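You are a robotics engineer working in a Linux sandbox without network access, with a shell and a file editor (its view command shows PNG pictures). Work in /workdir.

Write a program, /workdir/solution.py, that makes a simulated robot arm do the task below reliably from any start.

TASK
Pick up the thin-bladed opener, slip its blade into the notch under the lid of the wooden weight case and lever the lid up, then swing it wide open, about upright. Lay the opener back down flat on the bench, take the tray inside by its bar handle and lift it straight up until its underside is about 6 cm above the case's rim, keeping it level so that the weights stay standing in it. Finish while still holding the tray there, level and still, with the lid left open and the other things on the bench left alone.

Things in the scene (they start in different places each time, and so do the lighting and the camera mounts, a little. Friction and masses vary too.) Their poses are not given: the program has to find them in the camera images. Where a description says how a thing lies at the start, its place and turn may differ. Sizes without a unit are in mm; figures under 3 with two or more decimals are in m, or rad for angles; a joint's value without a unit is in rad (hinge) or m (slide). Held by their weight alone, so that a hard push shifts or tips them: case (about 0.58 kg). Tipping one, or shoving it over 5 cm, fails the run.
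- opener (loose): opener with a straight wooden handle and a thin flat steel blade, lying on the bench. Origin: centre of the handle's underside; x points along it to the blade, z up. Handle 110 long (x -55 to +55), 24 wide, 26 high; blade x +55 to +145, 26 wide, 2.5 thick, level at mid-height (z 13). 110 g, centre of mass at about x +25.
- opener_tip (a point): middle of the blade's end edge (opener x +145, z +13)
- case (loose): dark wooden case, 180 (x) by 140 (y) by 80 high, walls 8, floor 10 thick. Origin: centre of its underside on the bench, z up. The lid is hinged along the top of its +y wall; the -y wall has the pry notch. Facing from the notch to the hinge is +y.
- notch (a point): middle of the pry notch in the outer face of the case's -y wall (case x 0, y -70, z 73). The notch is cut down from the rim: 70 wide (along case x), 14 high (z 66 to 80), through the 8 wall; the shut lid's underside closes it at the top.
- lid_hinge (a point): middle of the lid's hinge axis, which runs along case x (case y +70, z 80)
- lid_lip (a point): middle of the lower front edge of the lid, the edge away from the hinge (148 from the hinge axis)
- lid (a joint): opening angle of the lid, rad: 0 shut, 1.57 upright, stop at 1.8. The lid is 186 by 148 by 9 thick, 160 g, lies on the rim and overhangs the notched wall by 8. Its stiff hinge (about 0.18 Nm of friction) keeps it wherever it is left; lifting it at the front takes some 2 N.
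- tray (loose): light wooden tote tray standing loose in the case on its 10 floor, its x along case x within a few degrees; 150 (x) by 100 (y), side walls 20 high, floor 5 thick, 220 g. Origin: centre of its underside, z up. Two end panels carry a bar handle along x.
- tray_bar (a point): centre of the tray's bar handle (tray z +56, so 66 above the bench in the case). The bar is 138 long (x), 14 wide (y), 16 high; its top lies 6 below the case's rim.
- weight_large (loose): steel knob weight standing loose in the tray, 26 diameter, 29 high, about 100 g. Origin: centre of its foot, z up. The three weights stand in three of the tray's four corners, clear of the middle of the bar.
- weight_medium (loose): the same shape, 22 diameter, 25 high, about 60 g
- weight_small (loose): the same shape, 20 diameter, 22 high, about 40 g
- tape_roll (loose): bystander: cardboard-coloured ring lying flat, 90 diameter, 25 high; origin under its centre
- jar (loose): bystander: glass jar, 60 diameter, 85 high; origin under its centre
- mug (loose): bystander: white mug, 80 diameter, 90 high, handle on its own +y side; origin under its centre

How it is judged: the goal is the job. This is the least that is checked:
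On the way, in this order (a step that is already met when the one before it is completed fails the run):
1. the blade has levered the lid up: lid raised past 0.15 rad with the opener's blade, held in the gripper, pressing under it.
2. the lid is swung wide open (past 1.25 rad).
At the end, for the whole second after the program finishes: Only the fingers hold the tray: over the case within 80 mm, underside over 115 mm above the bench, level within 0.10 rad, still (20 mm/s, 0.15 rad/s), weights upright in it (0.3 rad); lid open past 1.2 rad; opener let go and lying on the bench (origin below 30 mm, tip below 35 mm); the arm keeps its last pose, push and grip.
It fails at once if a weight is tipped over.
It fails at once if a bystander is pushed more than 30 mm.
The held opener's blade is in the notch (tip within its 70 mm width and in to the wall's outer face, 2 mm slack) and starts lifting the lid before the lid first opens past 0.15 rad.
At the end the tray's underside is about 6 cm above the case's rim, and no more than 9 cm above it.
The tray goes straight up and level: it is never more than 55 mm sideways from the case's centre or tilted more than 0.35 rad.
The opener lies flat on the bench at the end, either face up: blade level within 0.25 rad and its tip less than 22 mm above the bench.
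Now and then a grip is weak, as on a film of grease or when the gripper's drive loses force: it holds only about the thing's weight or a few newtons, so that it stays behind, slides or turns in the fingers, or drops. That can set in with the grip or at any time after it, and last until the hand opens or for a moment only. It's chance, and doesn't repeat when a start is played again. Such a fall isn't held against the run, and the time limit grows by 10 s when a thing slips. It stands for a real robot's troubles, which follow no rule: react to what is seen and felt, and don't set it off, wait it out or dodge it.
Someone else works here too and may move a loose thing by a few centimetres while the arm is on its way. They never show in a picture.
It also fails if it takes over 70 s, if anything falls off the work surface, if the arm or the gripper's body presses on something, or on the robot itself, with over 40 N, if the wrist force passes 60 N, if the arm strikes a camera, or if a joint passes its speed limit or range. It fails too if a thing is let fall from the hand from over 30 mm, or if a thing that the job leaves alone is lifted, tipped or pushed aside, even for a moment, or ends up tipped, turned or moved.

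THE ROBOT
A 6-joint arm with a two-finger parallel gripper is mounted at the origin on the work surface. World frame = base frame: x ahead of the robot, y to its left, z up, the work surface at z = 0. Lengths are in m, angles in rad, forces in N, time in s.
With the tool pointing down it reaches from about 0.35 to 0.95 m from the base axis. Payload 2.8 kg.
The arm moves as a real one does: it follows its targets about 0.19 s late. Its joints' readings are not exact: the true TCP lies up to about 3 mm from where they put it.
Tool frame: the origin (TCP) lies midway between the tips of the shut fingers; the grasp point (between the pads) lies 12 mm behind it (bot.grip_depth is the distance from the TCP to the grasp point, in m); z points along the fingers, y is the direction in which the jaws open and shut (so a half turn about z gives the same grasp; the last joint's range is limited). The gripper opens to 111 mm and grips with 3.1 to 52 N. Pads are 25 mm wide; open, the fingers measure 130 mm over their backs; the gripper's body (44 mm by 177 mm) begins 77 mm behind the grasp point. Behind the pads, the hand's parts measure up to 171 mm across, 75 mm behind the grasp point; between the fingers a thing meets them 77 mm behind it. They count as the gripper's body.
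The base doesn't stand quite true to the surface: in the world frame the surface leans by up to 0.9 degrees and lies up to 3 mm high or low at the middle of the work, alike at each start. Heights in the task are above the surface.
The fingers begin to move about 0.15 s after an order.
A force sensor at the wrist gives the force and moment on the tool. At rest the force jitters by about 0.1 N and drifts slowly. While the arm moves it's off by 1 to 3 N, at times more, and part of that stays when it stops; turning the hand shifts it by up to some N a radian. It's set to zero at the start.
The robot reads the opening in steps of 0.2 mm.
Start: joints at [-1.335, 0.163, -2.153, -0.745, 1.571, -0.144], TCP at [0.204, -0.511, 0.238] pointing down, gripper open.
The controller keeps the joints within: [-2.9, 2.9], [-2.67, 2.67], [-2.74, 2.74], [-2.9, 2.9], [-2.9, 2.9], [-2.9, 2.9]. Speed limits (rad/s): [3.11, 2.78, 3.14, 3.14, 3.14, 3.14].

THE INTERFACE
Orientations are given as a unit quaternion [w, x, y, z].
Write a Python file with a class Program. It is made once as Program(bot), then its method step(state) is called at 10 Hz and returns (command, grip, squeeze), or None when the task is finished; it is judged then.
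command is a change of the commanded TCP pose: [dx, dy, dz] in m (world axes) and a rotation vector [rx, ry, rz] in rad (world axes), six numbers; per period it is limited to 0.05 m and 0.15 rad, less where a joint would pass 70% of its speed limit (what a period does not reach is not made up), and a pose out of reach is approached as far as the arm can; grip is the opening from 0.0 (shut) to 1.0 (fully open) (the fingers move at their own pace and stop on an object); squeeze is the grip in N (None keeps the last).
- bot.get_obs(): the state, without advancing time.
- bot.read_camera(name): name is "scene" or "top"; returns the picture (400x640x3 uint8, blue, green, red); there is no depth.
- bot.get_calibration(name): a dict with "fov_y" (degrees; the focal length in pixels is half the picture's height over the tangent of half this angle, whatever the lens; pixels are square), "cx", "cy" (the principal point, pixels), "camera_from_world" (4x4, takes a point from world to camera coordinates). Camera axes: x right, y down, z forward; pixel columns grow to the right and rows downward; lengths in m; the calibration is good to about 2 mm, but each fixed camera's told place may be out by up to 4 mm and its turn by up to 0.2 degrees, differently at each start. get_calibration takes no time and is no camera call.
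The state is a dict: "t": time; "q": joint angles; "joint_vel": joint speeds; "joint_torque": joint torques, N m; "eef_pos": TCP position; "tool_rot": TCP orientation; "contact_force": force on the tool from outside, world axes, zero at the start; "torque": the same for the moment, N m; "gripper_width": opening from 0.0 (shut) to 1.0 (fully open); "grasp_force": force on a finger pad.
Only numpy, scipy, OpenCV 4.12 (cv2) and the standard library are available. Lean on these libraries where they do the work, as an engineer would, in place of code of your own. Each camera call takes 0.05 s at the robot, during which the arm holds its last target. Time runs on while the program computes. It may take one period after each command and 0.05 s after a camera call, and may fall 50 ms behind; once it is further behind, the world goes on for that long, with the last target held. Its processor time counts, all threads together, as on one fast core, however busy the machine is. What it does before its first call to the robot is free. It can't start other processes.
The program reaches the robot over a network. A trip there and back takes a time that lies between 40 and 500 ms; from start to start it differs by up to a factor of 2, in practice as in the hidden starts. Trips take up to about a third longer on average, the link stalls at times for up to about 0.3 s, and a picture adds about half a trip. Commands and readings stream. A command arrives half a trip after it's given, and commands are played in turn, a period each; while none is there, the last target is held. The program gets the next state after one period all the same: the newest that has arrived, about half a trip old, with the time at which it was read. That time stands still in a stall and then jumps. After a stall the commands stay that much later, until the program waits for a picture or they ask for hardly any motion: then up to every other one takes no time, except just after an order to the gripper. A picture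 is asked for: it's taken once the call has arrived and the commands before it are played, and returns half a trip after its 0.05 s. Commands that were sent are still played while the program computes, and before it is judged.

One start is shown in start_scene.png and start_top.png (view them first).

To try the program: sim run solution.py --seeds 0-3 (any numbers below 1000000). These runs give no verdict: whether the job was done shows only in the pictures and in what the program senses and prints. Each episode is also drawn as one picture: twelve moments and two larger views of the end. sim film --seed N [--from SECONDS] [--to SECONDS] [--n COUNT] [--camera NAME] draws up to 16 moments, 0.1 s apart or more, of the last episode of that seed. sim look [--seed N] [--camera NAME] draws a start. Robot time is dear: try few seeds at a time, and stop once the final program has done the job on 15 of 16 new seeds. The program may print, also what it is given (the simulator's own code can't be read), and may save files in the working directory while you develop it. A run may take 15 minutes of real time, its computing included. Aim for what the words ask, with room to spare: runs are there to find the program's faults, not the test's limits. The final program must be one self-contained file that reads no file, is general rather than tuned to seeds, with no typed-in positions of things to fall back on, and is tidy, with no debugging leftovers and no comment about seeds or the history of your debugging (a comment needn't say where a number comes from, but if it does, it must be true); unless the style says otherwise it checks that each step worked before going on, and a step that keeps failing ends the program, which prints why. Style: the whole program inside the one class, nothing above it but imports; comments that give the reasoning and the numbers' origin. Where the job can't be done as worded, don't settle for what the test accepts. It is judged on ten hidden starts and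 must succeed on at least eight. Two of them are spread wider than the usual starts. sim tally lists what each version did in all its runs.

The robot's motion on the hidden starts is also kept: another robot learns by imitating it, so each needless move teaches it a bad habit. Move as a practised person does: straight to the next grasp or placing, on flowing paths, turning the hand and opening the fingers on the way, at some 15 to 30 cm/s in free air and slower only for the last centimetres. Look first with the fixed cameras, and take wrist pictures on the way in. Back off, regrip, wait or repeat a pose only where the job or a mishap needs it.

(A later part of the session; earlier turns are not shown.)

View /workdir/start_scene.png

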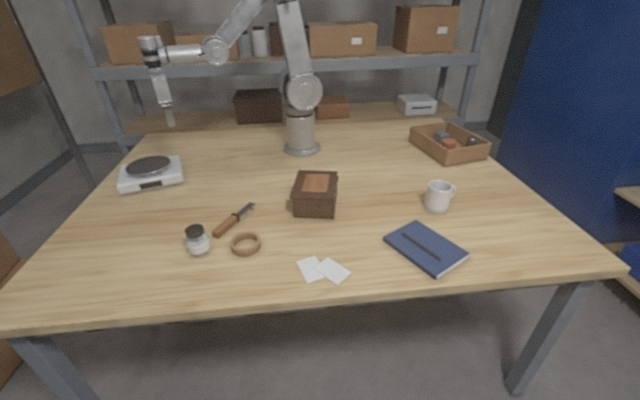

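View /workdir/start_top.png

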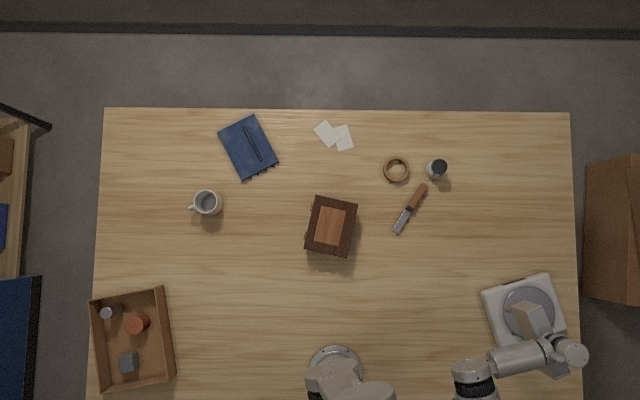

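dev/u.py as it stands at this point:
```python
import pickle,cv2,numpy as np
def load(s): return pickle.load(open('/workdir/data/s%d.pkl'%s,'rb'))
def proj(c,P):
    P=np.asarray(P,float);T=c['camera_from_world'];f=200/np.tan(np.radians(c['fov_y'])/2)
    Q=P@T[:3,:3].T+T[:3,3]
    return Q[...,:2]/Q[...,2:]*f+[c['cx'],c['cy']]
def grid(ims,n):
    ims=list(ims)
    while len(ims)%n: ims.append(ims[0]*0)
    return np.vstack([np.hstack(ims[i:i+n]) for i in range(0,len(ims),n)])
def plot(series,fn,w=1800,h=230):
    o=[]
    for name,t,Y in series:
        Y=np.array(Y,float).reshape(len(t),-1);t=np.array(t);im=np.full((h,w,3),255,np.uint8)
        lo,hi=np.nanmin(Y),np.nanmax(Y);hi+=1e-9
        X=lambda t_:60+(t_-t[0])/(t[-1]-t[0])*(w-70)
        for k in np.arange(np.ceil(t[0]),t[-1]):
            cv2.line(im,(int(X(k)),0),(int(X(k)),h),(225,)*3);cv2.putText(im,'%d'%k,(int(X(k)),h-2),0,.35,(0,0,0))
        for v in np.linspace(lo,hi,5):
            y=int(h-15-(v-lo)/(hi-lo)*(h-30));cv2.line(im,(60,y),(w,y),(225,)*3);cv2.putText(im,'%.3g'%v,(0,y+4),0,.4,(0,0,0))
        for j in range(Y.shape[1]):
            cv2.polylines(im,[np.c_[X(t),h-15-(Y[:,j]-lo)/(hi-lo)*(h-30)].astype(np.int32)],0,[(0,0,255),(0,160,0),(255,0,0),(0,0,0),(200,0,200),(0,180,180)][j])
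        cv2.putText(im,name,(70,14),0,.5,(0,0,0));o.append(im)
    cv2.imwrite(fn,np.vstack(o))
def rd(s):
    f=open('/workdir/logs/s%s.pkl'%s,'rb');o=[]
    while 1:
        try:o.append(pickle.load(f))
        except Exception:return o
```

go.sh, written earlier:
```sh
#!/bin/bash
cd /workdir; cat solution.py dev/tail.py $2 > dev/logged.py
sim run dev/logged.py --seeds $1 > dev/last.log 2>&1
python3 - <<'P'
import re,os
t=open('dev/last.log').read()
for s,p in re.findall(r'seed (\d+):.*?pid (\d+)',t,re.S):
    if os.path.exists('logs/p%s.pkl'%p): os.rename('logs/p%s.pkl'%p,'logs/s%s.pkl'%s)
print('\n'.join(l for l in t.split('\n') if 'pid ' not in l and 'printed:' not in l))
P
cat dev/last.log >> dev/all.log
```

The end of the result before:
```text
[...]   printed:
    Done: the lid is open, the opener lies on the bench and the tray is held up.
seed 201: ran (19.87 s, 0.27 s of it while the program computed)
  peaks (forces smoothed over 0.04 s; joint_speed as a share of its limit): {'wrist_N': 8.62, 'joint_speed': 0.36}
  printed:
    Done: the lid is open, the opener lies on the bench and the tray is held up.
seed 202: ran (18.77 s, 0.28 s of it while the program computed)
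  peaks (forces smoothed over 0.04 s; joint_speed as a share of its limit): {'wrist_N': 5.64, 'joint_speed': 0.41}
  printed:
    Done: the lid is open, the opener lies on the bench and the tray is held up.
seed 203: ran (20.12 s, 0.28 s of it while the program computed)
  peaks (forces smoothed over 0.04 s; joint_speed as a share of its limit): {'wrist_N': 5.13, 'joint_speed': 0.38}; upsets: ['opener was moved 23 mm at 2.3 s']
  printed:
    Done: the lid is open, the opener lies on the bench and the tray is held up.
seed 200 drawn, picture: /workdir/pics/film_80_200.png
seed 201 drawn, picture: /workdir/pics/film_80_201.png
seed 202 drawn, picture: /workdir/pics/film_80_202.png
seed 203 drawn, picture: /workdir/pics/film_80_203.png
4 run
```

```bash
cd /workdir && cat > dev/sheet.py <<'E'
import cv2,numpy as np,sys,glob
o=[]
for s in sys.argv[1:]:
    a=cv2.imread(sorted(glob.glob('/workdir/pics/film_*_%s.png'%s))[-1])
    mid=np.hstack([a[225:450,i*300+70:i*300+250][40:190] for i in range(3)]+[a[450:675,370:550][40:190]])
    mid=cv2.resize(mid,(1600,333),interpolation=cv2.INTER_CUBIC)
    top=cv2.resize(a[790:1010,120:470],(700,440),interpolation=cv2.INTER_CUBIC)
    sc=cv2.resize(a[790:1010,690:1140],(900,440),interpolation=cv2.INTER_CUBIC)
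    r=np.vstack([mid,np.hstack([top,sc])]);cv2.putText(r,s,(5,30),0,1,(0,255,255),2);o.append(r)
cv2.imwrite('/workdir/dev/z2.png',np.vstack([np.hstack(o[:2]),np.hstack(o[2:])]))
E
python3 dev/sheet.py 200 201 202 203
```

View /workdir/dev/z2.png

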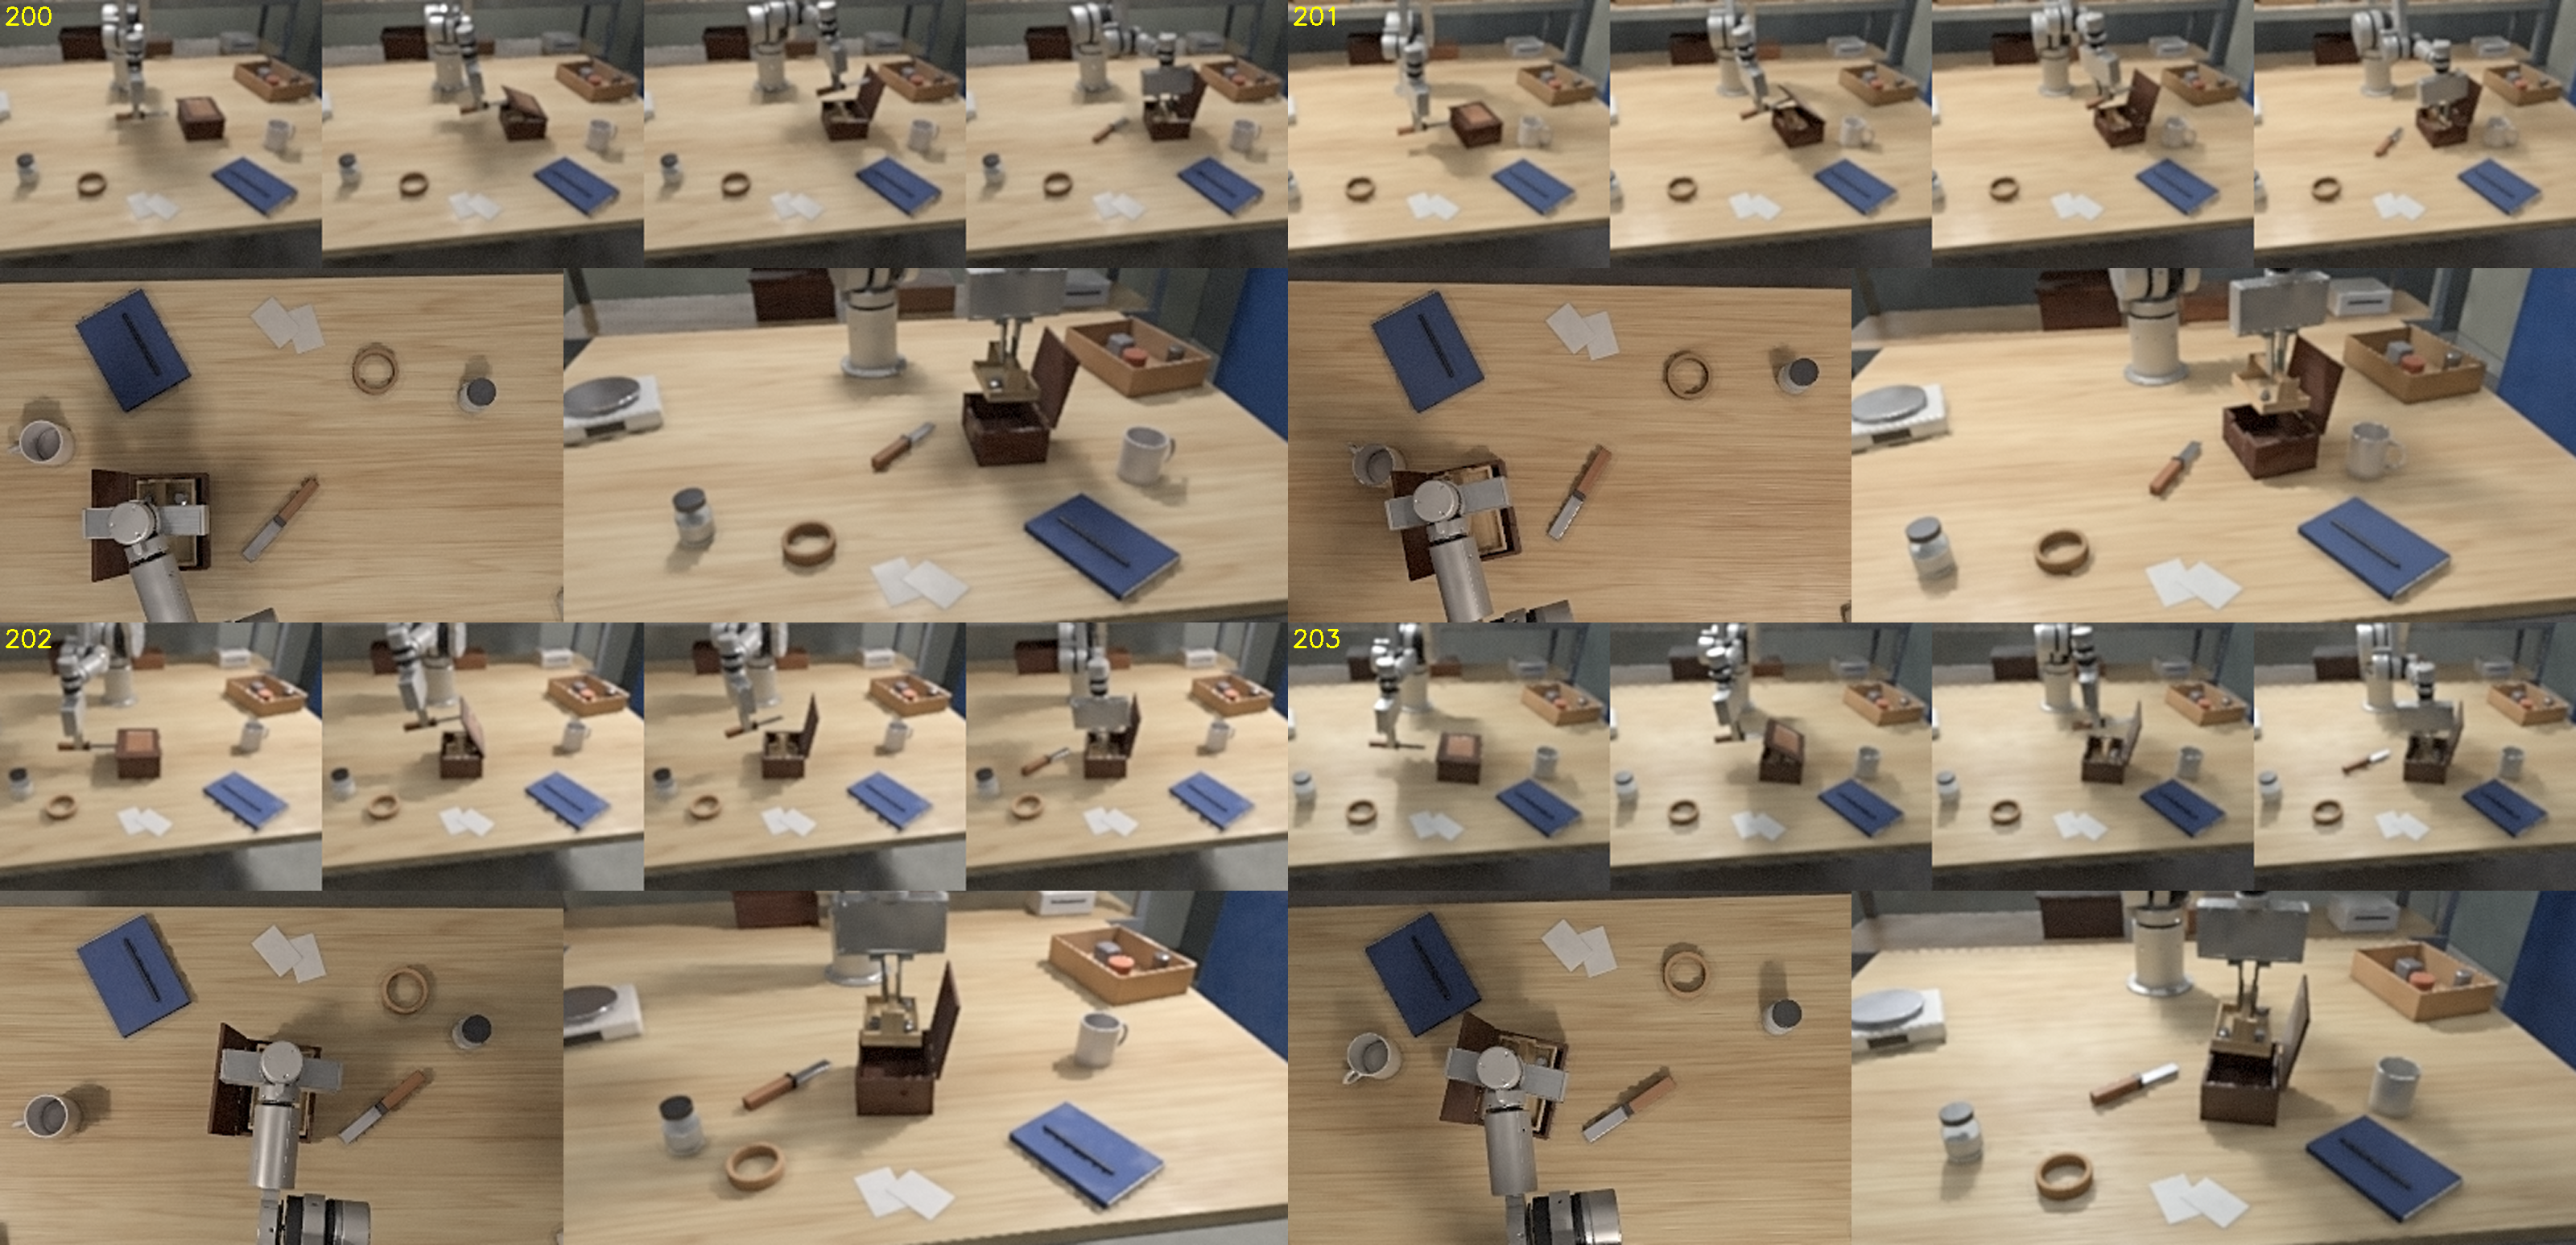

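```bash
cd /workdir && sim run solution.py --seeds 204-207 && python3 dev/sheet.py 204 205 206 207
```

View /workdir/dev/z2.png

```text
seed 204: ran (19.74 s, 0.27 s of it while the program computed)
  peaks (forces smoothed over 0.04 s; joint_speed as a share of its limit): {'wrist_N': 5.52, 'joint_speed': 0.41}
  printed:
    Done: the lid is open, the opener lies on the bench and the tray is held up.
seed 205: ran (24.75 s, 0.33 s of it while the program computed)
  peaks (forces smoothed over 0.04 s; joint_speed as a share of its limit): {'wrist_N': 16.19, 'joint_speed': 0.4}; upsets: ['opener was moved 21 mm at 1.9 s']
  printed:
    The grip on the opener has given way.
    Done: the lid is open, the opener lies on the bench and the tray is held up.
seed 206: ran (19.36 s, 0.27 s of it while the program computed)
  peaks (forces smoothed over 0.04 s; joint_speed as a share of its limit): {'wrist_N': 5.6, 'joint_speed': 0.41}; upsets: ['opener was moved 22 mm at 1.7 s']
  printed:
    Done: the lid is open, the opener lies on the bench and the tray is held up.
seed 207: ran (19.06 s, 0.28 s of it while the program computed)
  peaks (forces smoothed over 0.04 s; joint_speed as a share of its limit): {'wrist_N': 4.8, 'joint_speed': 0.35}; upsets: ['opener was moved 16 mm at 1.3 s']
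  printed:
    Done: the lid is open, the opener lies on the bench and the tray is held up.
seed 204 drawn, picture: /workdir/pics/film_84_204.png
seed 205 drawn, picture: /workdir/pics/film_84_205.png
seed 206 drawn, picture: /workdir/pics/film_84_206.png
seed 207 drawn, picture: /workdir/pics/film_84_207.png
4 run
```

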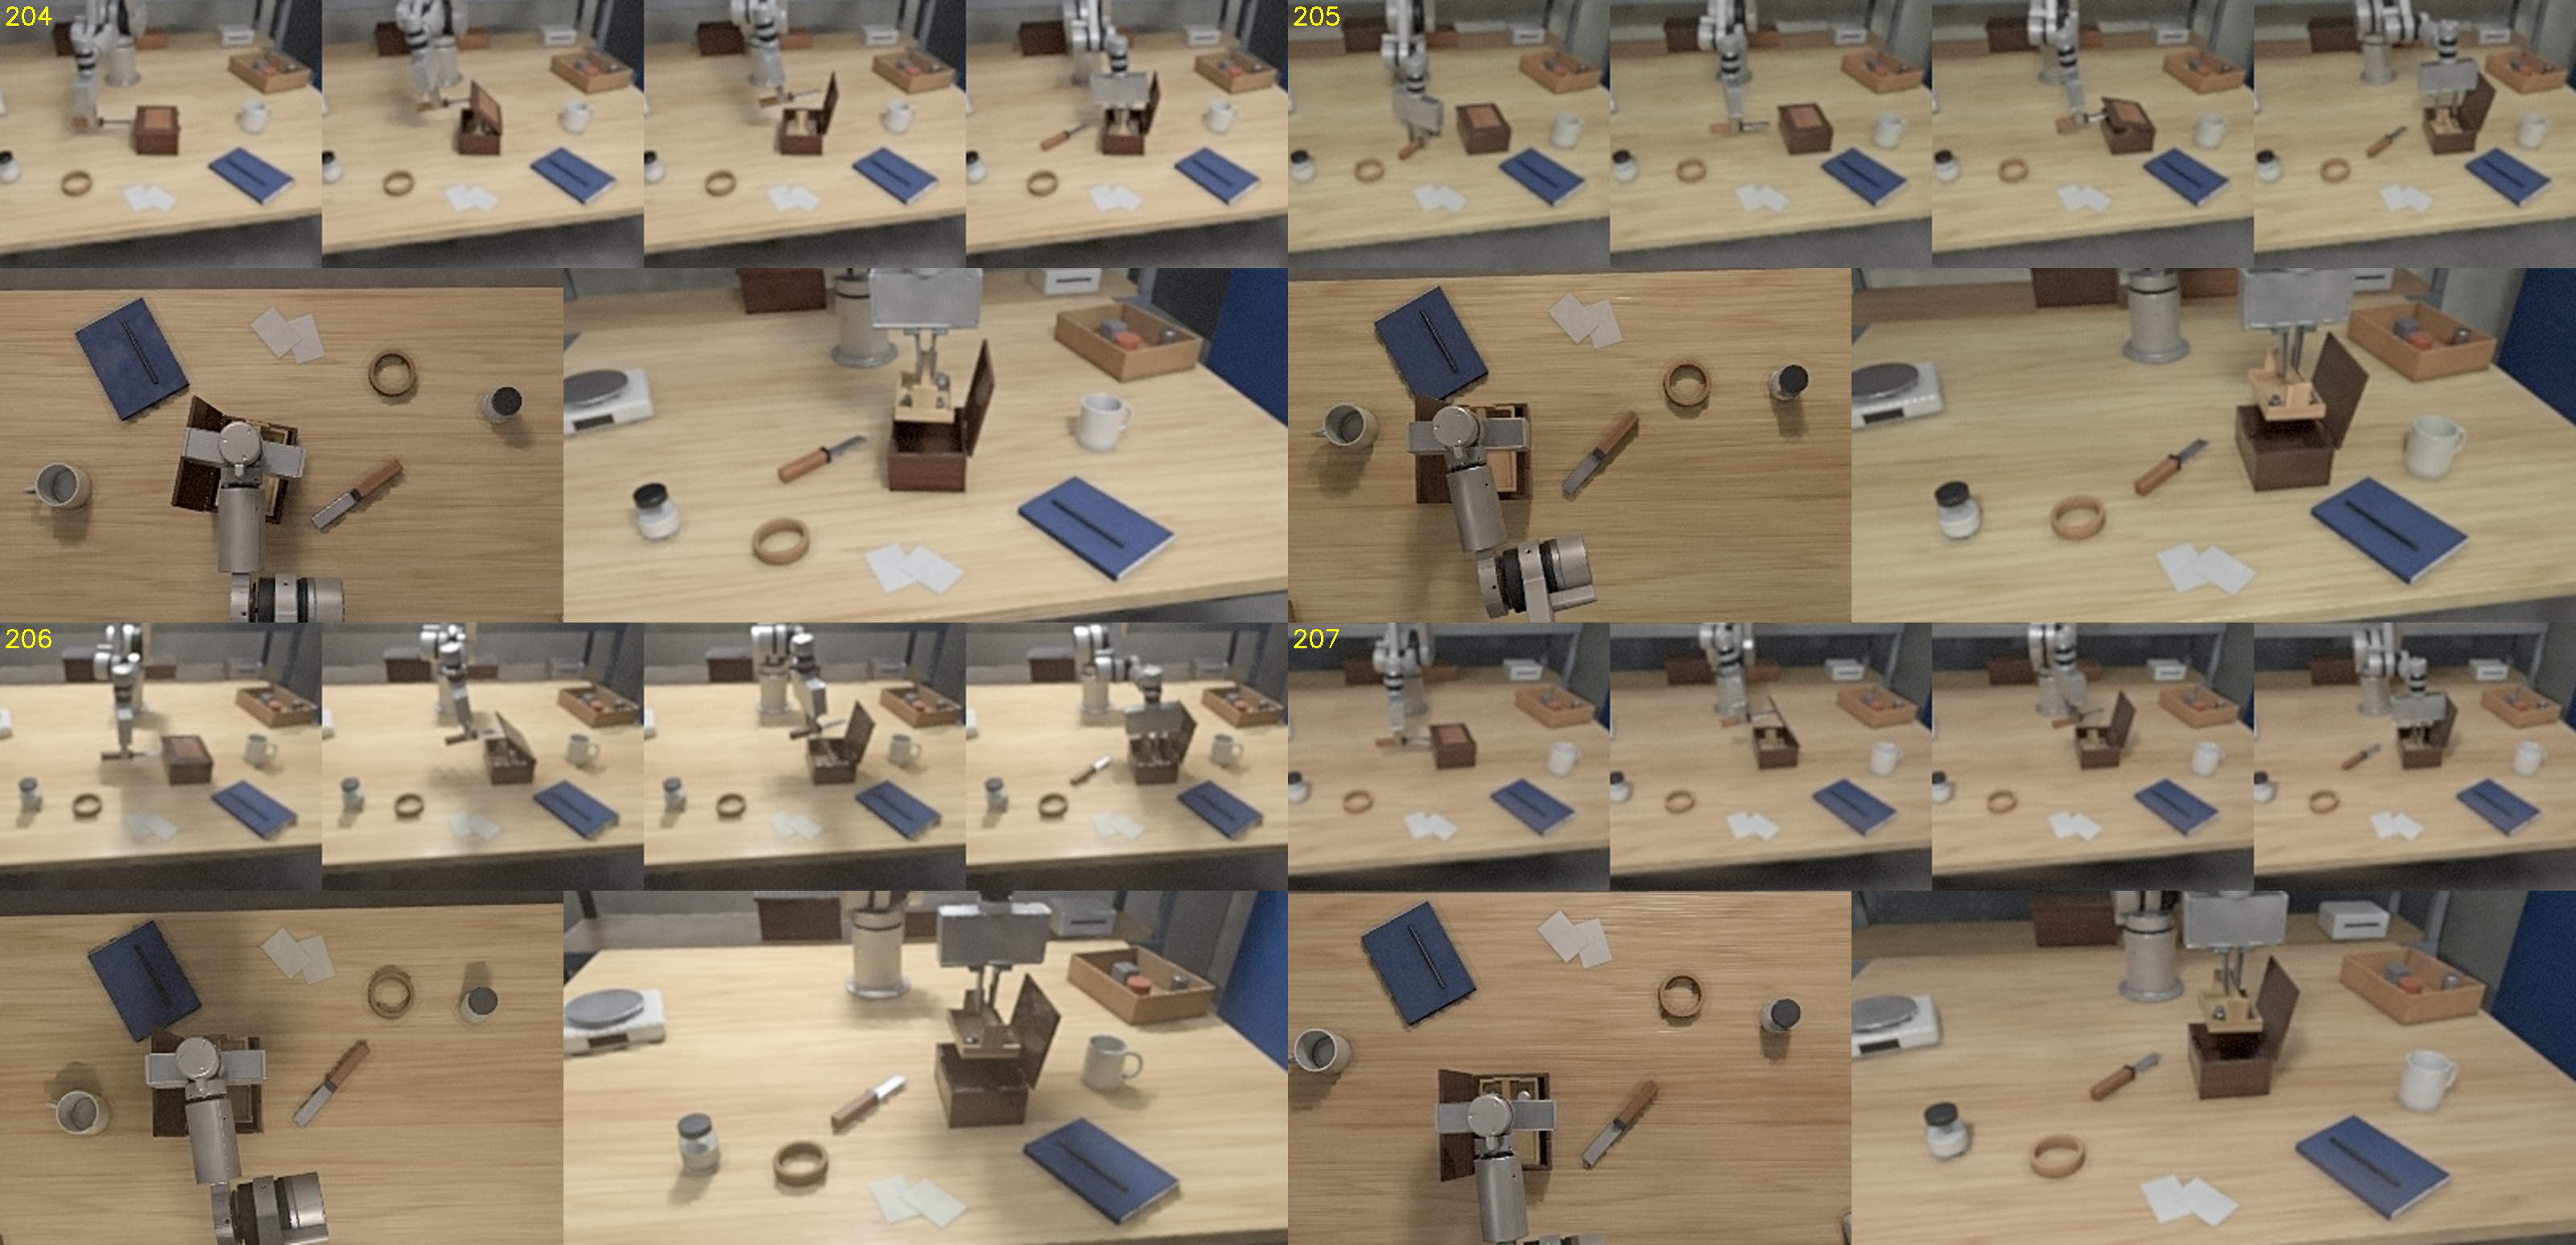

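```bash
cd /workdir && sim film --seed 205 --from 3.8 --to 11.3 --n 16 --camera scene; cp $(ls -t pics/part_*_205.png | head -1) dev/z.png; sim run solution.py --seeds 208-211 && python3 dev/sheet.py 208 209 210 211
```

View /workdir/dev/z.png

View /workdir/dev/z2.png

```text
picture: /workdir/pics/part_4_205.png
seed 208: ran (19.92 s, 0.27 s of it while the program computed)
  peaks (forces smoothed over 0.04 s; joint_speed as a share of its limit): {'wrist_N': 4.97, 'joint_speed': 0.41}
  printed:
    Done: the lid is open, the opener lies on the bench and the tray is held up.
seed 209: ran (22.31 s, 0.27 s of it while the program computed)
  peaks (forces smoothed over 0.04 s; joint_speed as a share of its limit): {'wrist_N': 5.12, 'joint_speed': 0.39}
  printed:
    The grip on the bar is not sound.
    Done: the lid is open, the opener lies on the bench and the tray is held up.
seed 210: ran (27.11 s, 0.26 s of it while the program computed)
  peaks (forces smoothed over 0.04 s; joint_speed as a share of its limit): {'wrist_N': 5.11, 'joint_speed': 0.4}; upsets: ['opener was moved 23 mm at 2.6 s']
  printed:
    The grip on the opener has given way.
    The grip on the opener has given way.
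    The grip on the bar is not sound.
    Done: the lid is open, the opener lies on the bench and the tray is held up.
seed 211: ran (20.06 s, 0.28 s of it while the program computed)
  peaks (forces smoothed over 0.04 s; joint_speed as a share of its limit): {'wrist_N': 7.31, 'joint_speed': 0.38}; upsets: ['opener was moved 22 mm at 2.0 s']
  printed:
    Done: the lid is open, the opener lies on the bench and the tray is held up.
seed 208 drawn, picture: /workdir/pics/film_88_208.png
seed 209 drawn, picture: /workdir/pics/film_88_209.png
seed 210 drawn, picture: /workdir/pics/film_88_210.png
seed 211 drawn, picture: /workdir/pics/film_88_211.png
4 run
```

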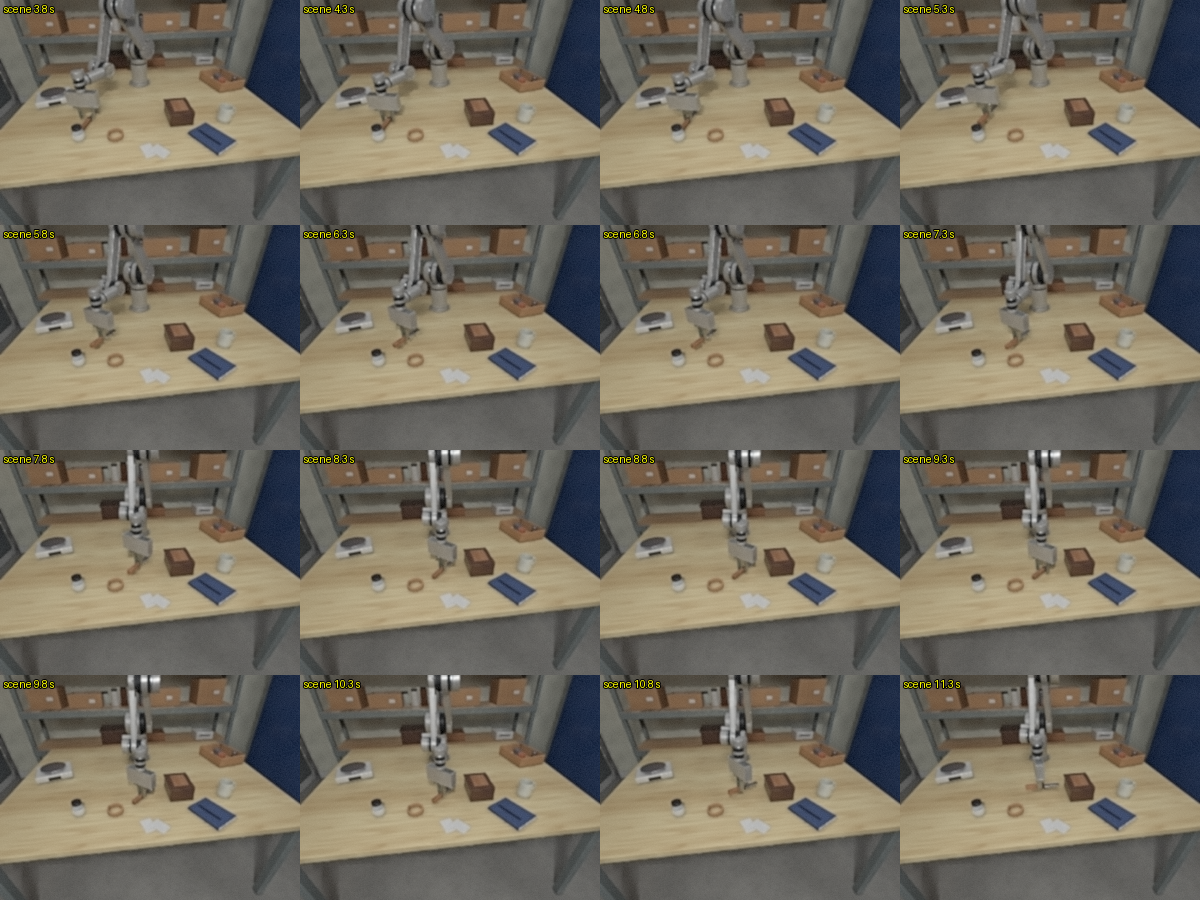

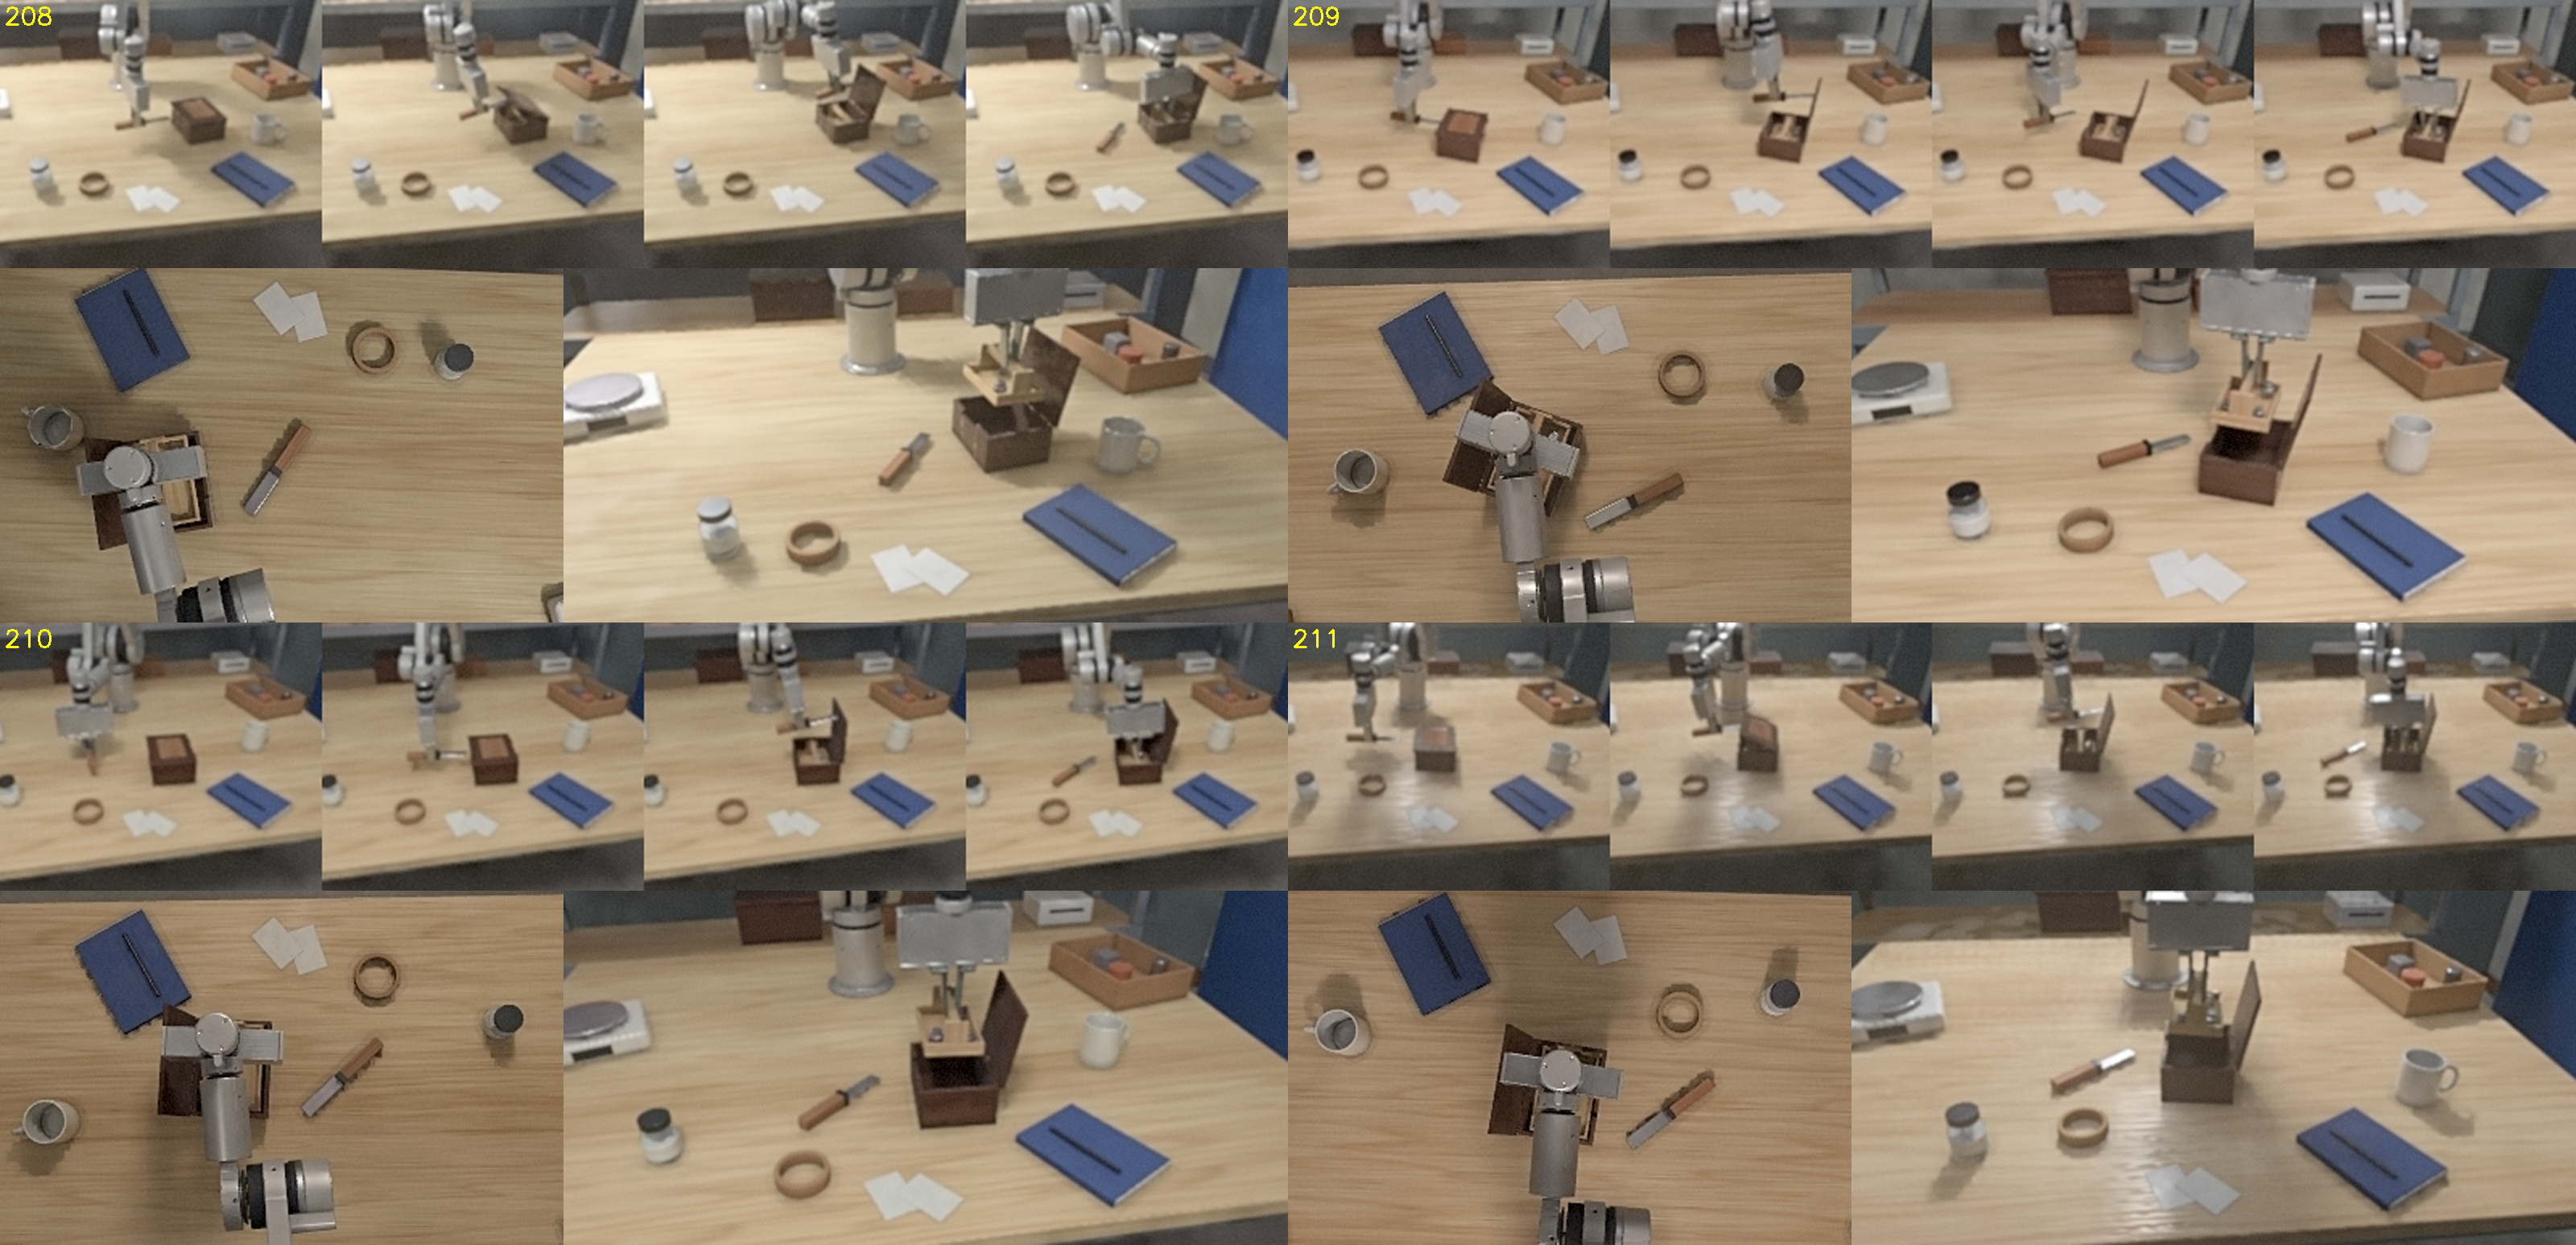

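```bash
cd /workdir && cp pics/film_88_210.png dev/first210.png; dev/go.sh 210; cd dev; python3 - <<'E'
from u import *
for r in rd(210):
    if r[0]=='step' and r[3] is not None and r[3][1]==0: print('%.1f:%.1f/%.0f'%(r[1]['t'],r[1]['gripper_width']*111,r[1]['grasp_force']),end=' ')
E
```

```text
seed 210: ran (21.02 s, 0.28 s of it while the program computed)
  peaks (forces smoothed over 0.04 s; joint_speed as a share of its limit): {'wrist_N': 5.1, 'joint_speed': 0.41}; upsets: ['opener was moved 23 mm at 2.6 s']
    hold [-9. -3. 26.] q0.75
    hold [ 2.  1. 43.] q0.67
    Done: the lid is open, the opener lies on the bench and the tray is held up.
seed 210 drawn, picture: /workdir/pics/film_89_210.png
1 run

4.5:70.1/0 4.6:70.1/0 4.7:70.1/0 4.8:63.2/0 4.9:51.7/0 5.0:39.4/0 5.1:27.2/0 5.2:23.9/50 5.3:23.9/50 5.4:23.9/50 5.5:23.9/50 5.6:23.9/50 5.7:23.9/50 5.8:23.9/50 5.9:23.9/50 6.0:23.9/50 6.1:23.9/50 6.2:23.9/50 6.3:23.9/50 6.4:23.9/50 6.5:23.9/50 6.6:23.9/50 6.7:23.9/50 6.8:23.9/50 6.9:23.9/50 7.0:23.9/50 7.1:23.9/50 7.2:23.9/50 7.3:23.9/50 7.4:23.9/50 7.5:23.9/50 7.9:23.9/50 8.0:23.9/50 8.1:23.9/50 8.2:23.9/50 8.3:23.9/50 8.4:23.9/50 8.5:23.9/50 8.6:23.9/50 8.7:23.9/50 8.8:23.9/50 8.9:23.9/50 9.0:23.9/50 9.1:23.9/50 9.2:23.9/50 9.3:23.9/50 9.4:23.9/50 9.5:23.9/50 9.6:23.9/50 9.7:23.9/50 9.8:23.9/50 9.9:23.9/50 10.0:23.9/50 10.1:23.9/50 10.2:23.9/50 10.3:23.9/50 10.4:23.9/50 10.5:23.9/50 10.6:23.9/50 10.7:23.9/50 10.8:23.9/50 10.9:23.9/50 11.0:23.9/50 11.5:23.9/50 11.6:23.9/50 11.7:23.9/50 11.8:23.9/50 11.9:23.9/50 12.0:23.9/50 12.1:23.9/50 12.2:23.9/50 12.3:23.9/50 12.4:23.9/50 12.5:23.9/50 12.6:23.9/50 12.7:23.9/50 12.8:23.9/50 12.9:23.9/50 13.0:23.9/50 13.1:23.9/50 13.2:23.9/50 13.3:23.9/50 13.4:23.9/50 13.5:23.9/8 17.0:50.0/0 17.1:50.0/0 17.2:50.0/0 17.3:43.3/0 17.4:31.6/0 17.5:19.5/1 17.6:14.4/8 17.7:14.1/20 17.8:13.7/50 17.9:13.7/50 18.0:13.7/50 18.1:13.7/50 18.2:13.7/49 18.3:13.7/49 18.4:13.7/49 18.5:13.7/49 18.6:13.7/49 18.7:13.7/49 18.8:13.7/49 18.9:13.7/49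 19.0:13.7/49 19.1:13.7/49 19.2:13.7/49 19.3:13.7/49
```

```bash
cd /workdir && sim run solution.py --seeds 212-215 && python3 dev/sheet.py 212 213 214 215; sim tally
```

View /workdir/dev/z2.png

```text
seed 212: ran (19.61 s, 0.26 s of it while the program computed)
  peaks (forces smoothed over 0.04 s; joint_speed as a share of its limit): {'wrist_N': 5.99, 'joint_speed': 0.43}
  printed:
    Done: the lid is open, the opener lies on the bench and the tray is held up.
seed 213: ran (20.53 s, 0.27 s of it while the program computed)
  peaks (forces smoothed over 0.04 s; joint_speed as a share of its limit): {'wrist_N': 5.35, 'joint_speed': 0.35}
  printed:
    Done: the lid is open, the opener lies on the bench and the tray is held up.
seed 214: ran (19.68 s, 0.28 s of it while the program computed)
  peaks (forces smoothed over 0.04 s; joint_speed as a share of its limit): {'wrist_N': 6.31, 'joint_speed': 0.37}; upsets: ['opener was moved 24 mm at 1.6 s']
  printed:
    Done: the lid is open, the opener lies on the bench and the tray is held up.
seed 215: ran (18.35 s, 0.27 s of it while the program computed)
  peaks (forces smoothed over 0.04 s; joint_speed as a share of its limit): {'wrist_N': 10.03, 'joint_speed': 0.34}; upsets: ['opener was moved 25 mm at 1.2 s']
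  printed:
    Done: the lid is open, the opener lies on the bench and the tray is held up.
seed 212 drawn, picture: /workdir/pics/film_93_212.png
seed 213 drawn, picture: /workdir/pics/film_93_213.png
seed 214 drawn, picture: /workdir/pics/film_93_214.png
seed 215 drawn, picture: /workdir/pics/film_93_215.png
4 run
versions 1-1: 2 runs
version 2, dev/cap.py: 42 runs, on seeds 2-43; peak wrist force 0 N, highest fall 0 mm, largest shift of a thing to be left alone 0 mm
version 3, dev/touch.py: 3 runs, on seeds 4-5,13; peak wrist force 62 N, highest fall 0 mm, largest shift of a thing to be left alone 0 mm
version 4, dev/logged.py: 2 runs, on seeds 2,7; peak wrist force 7 N, highest fall 0 mm, largest shift of a thing to be left alone 0 mm
version 5, dev/logged.py: 4 runs, on seeds 0-1,6,13; peak wrist force 17 N, highest fall 4 mm, largest shift of a thing to be left alone 0 mm
version 6, dev/logged.py: 4 runs, on seeds 3-5,8; peak wrist force 13 N, highest fall 26 mm, largest shift of a thing to be left alone 0 mm
version 7, dev/logged.py: 4 runs, on seeds 5,9-11; peak wrist force 10 N, highest fall 55 mm, largest shift of a thing to be left alone 0 mm
version 8, dev/logged.py: 4 runs, on seeds 5,11-12,14; peak wrist force 16 N, highest fall 74 mm, largest shift of a thing to be left alone 0 mm
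version 9, dev/logged.py: 2 runs, on seeds 15,19; peak wrist force 10 N, highest fall 0 mm, largest shift of a thing to be left alone 0 mm
version 10, solution.py: 8 runs, on seeds 100-107; peak wrist force 11 N, highest fall 0 mm, largest shift of a thing to be left alone 0 mm
version 11, dev/logged.py: 1 runs, on seeds 105; peak wrist force 10 N, highest fall 0 mm, largest shift of a thing to be left alone 0 mm
version 12, solution.py as it stands: 16 runs, on seeds 200-215; peak wrist force 16 N, highest fall 0 mm, largest shift of a thing to be left alone 0 mm
version 13, dev/logged.py: 1 runs, on seeds 210; peak wrist force 5 N, highest fall 0 mm, largest shift of a thing to be left alone 0 mm
```

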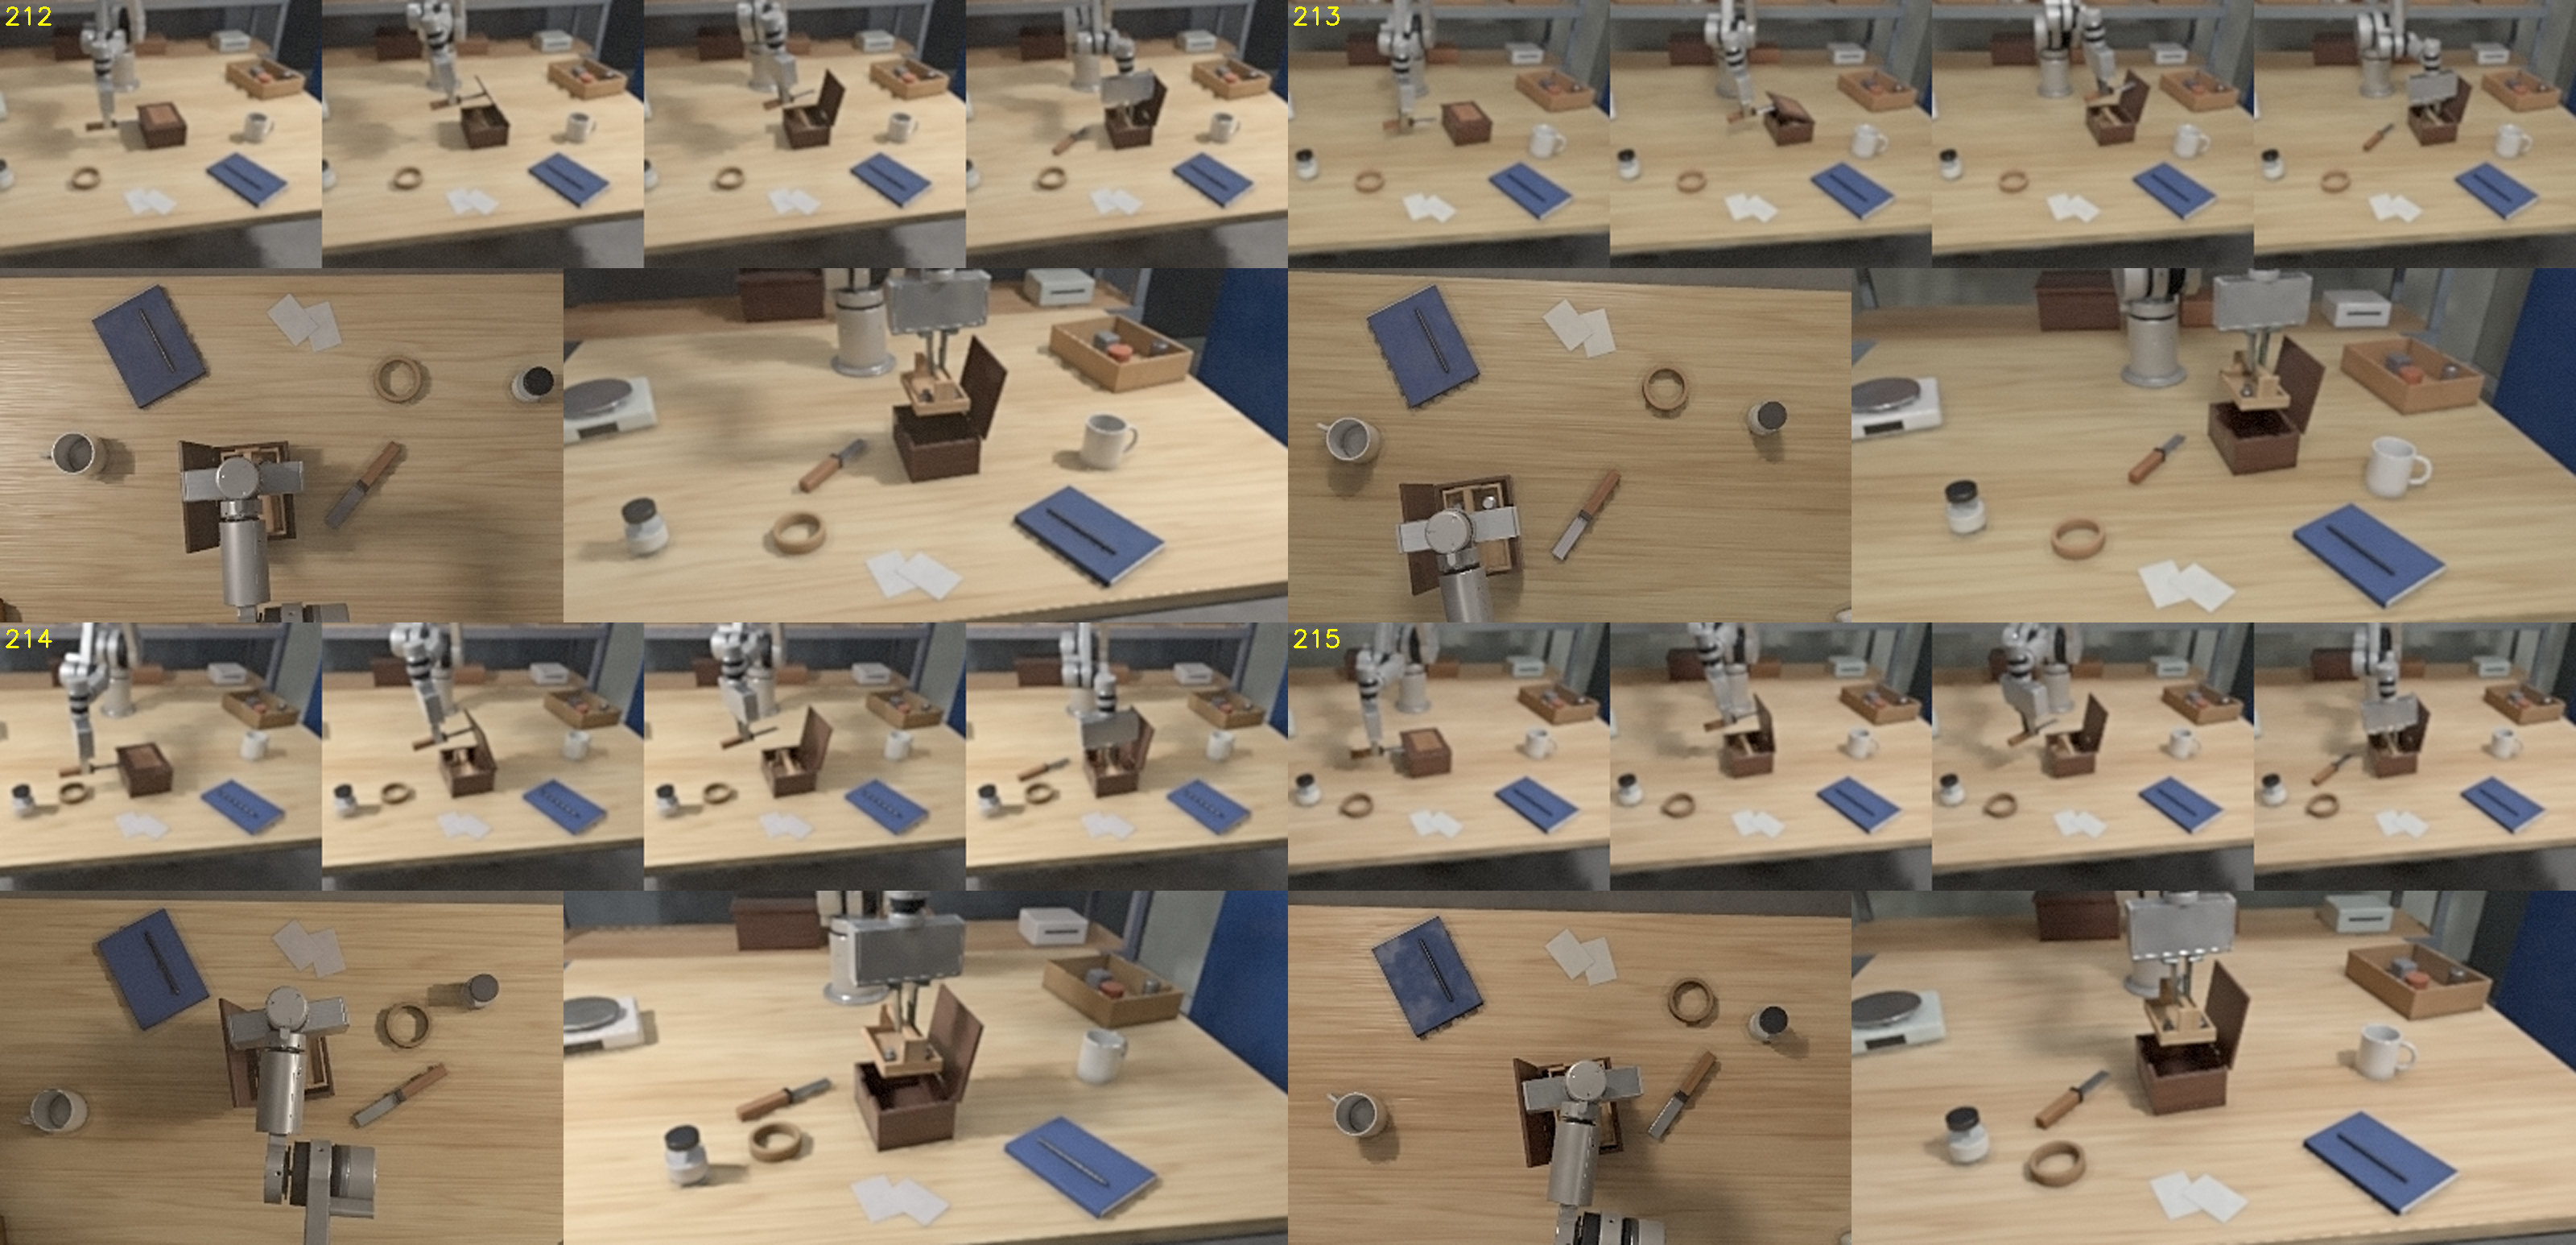

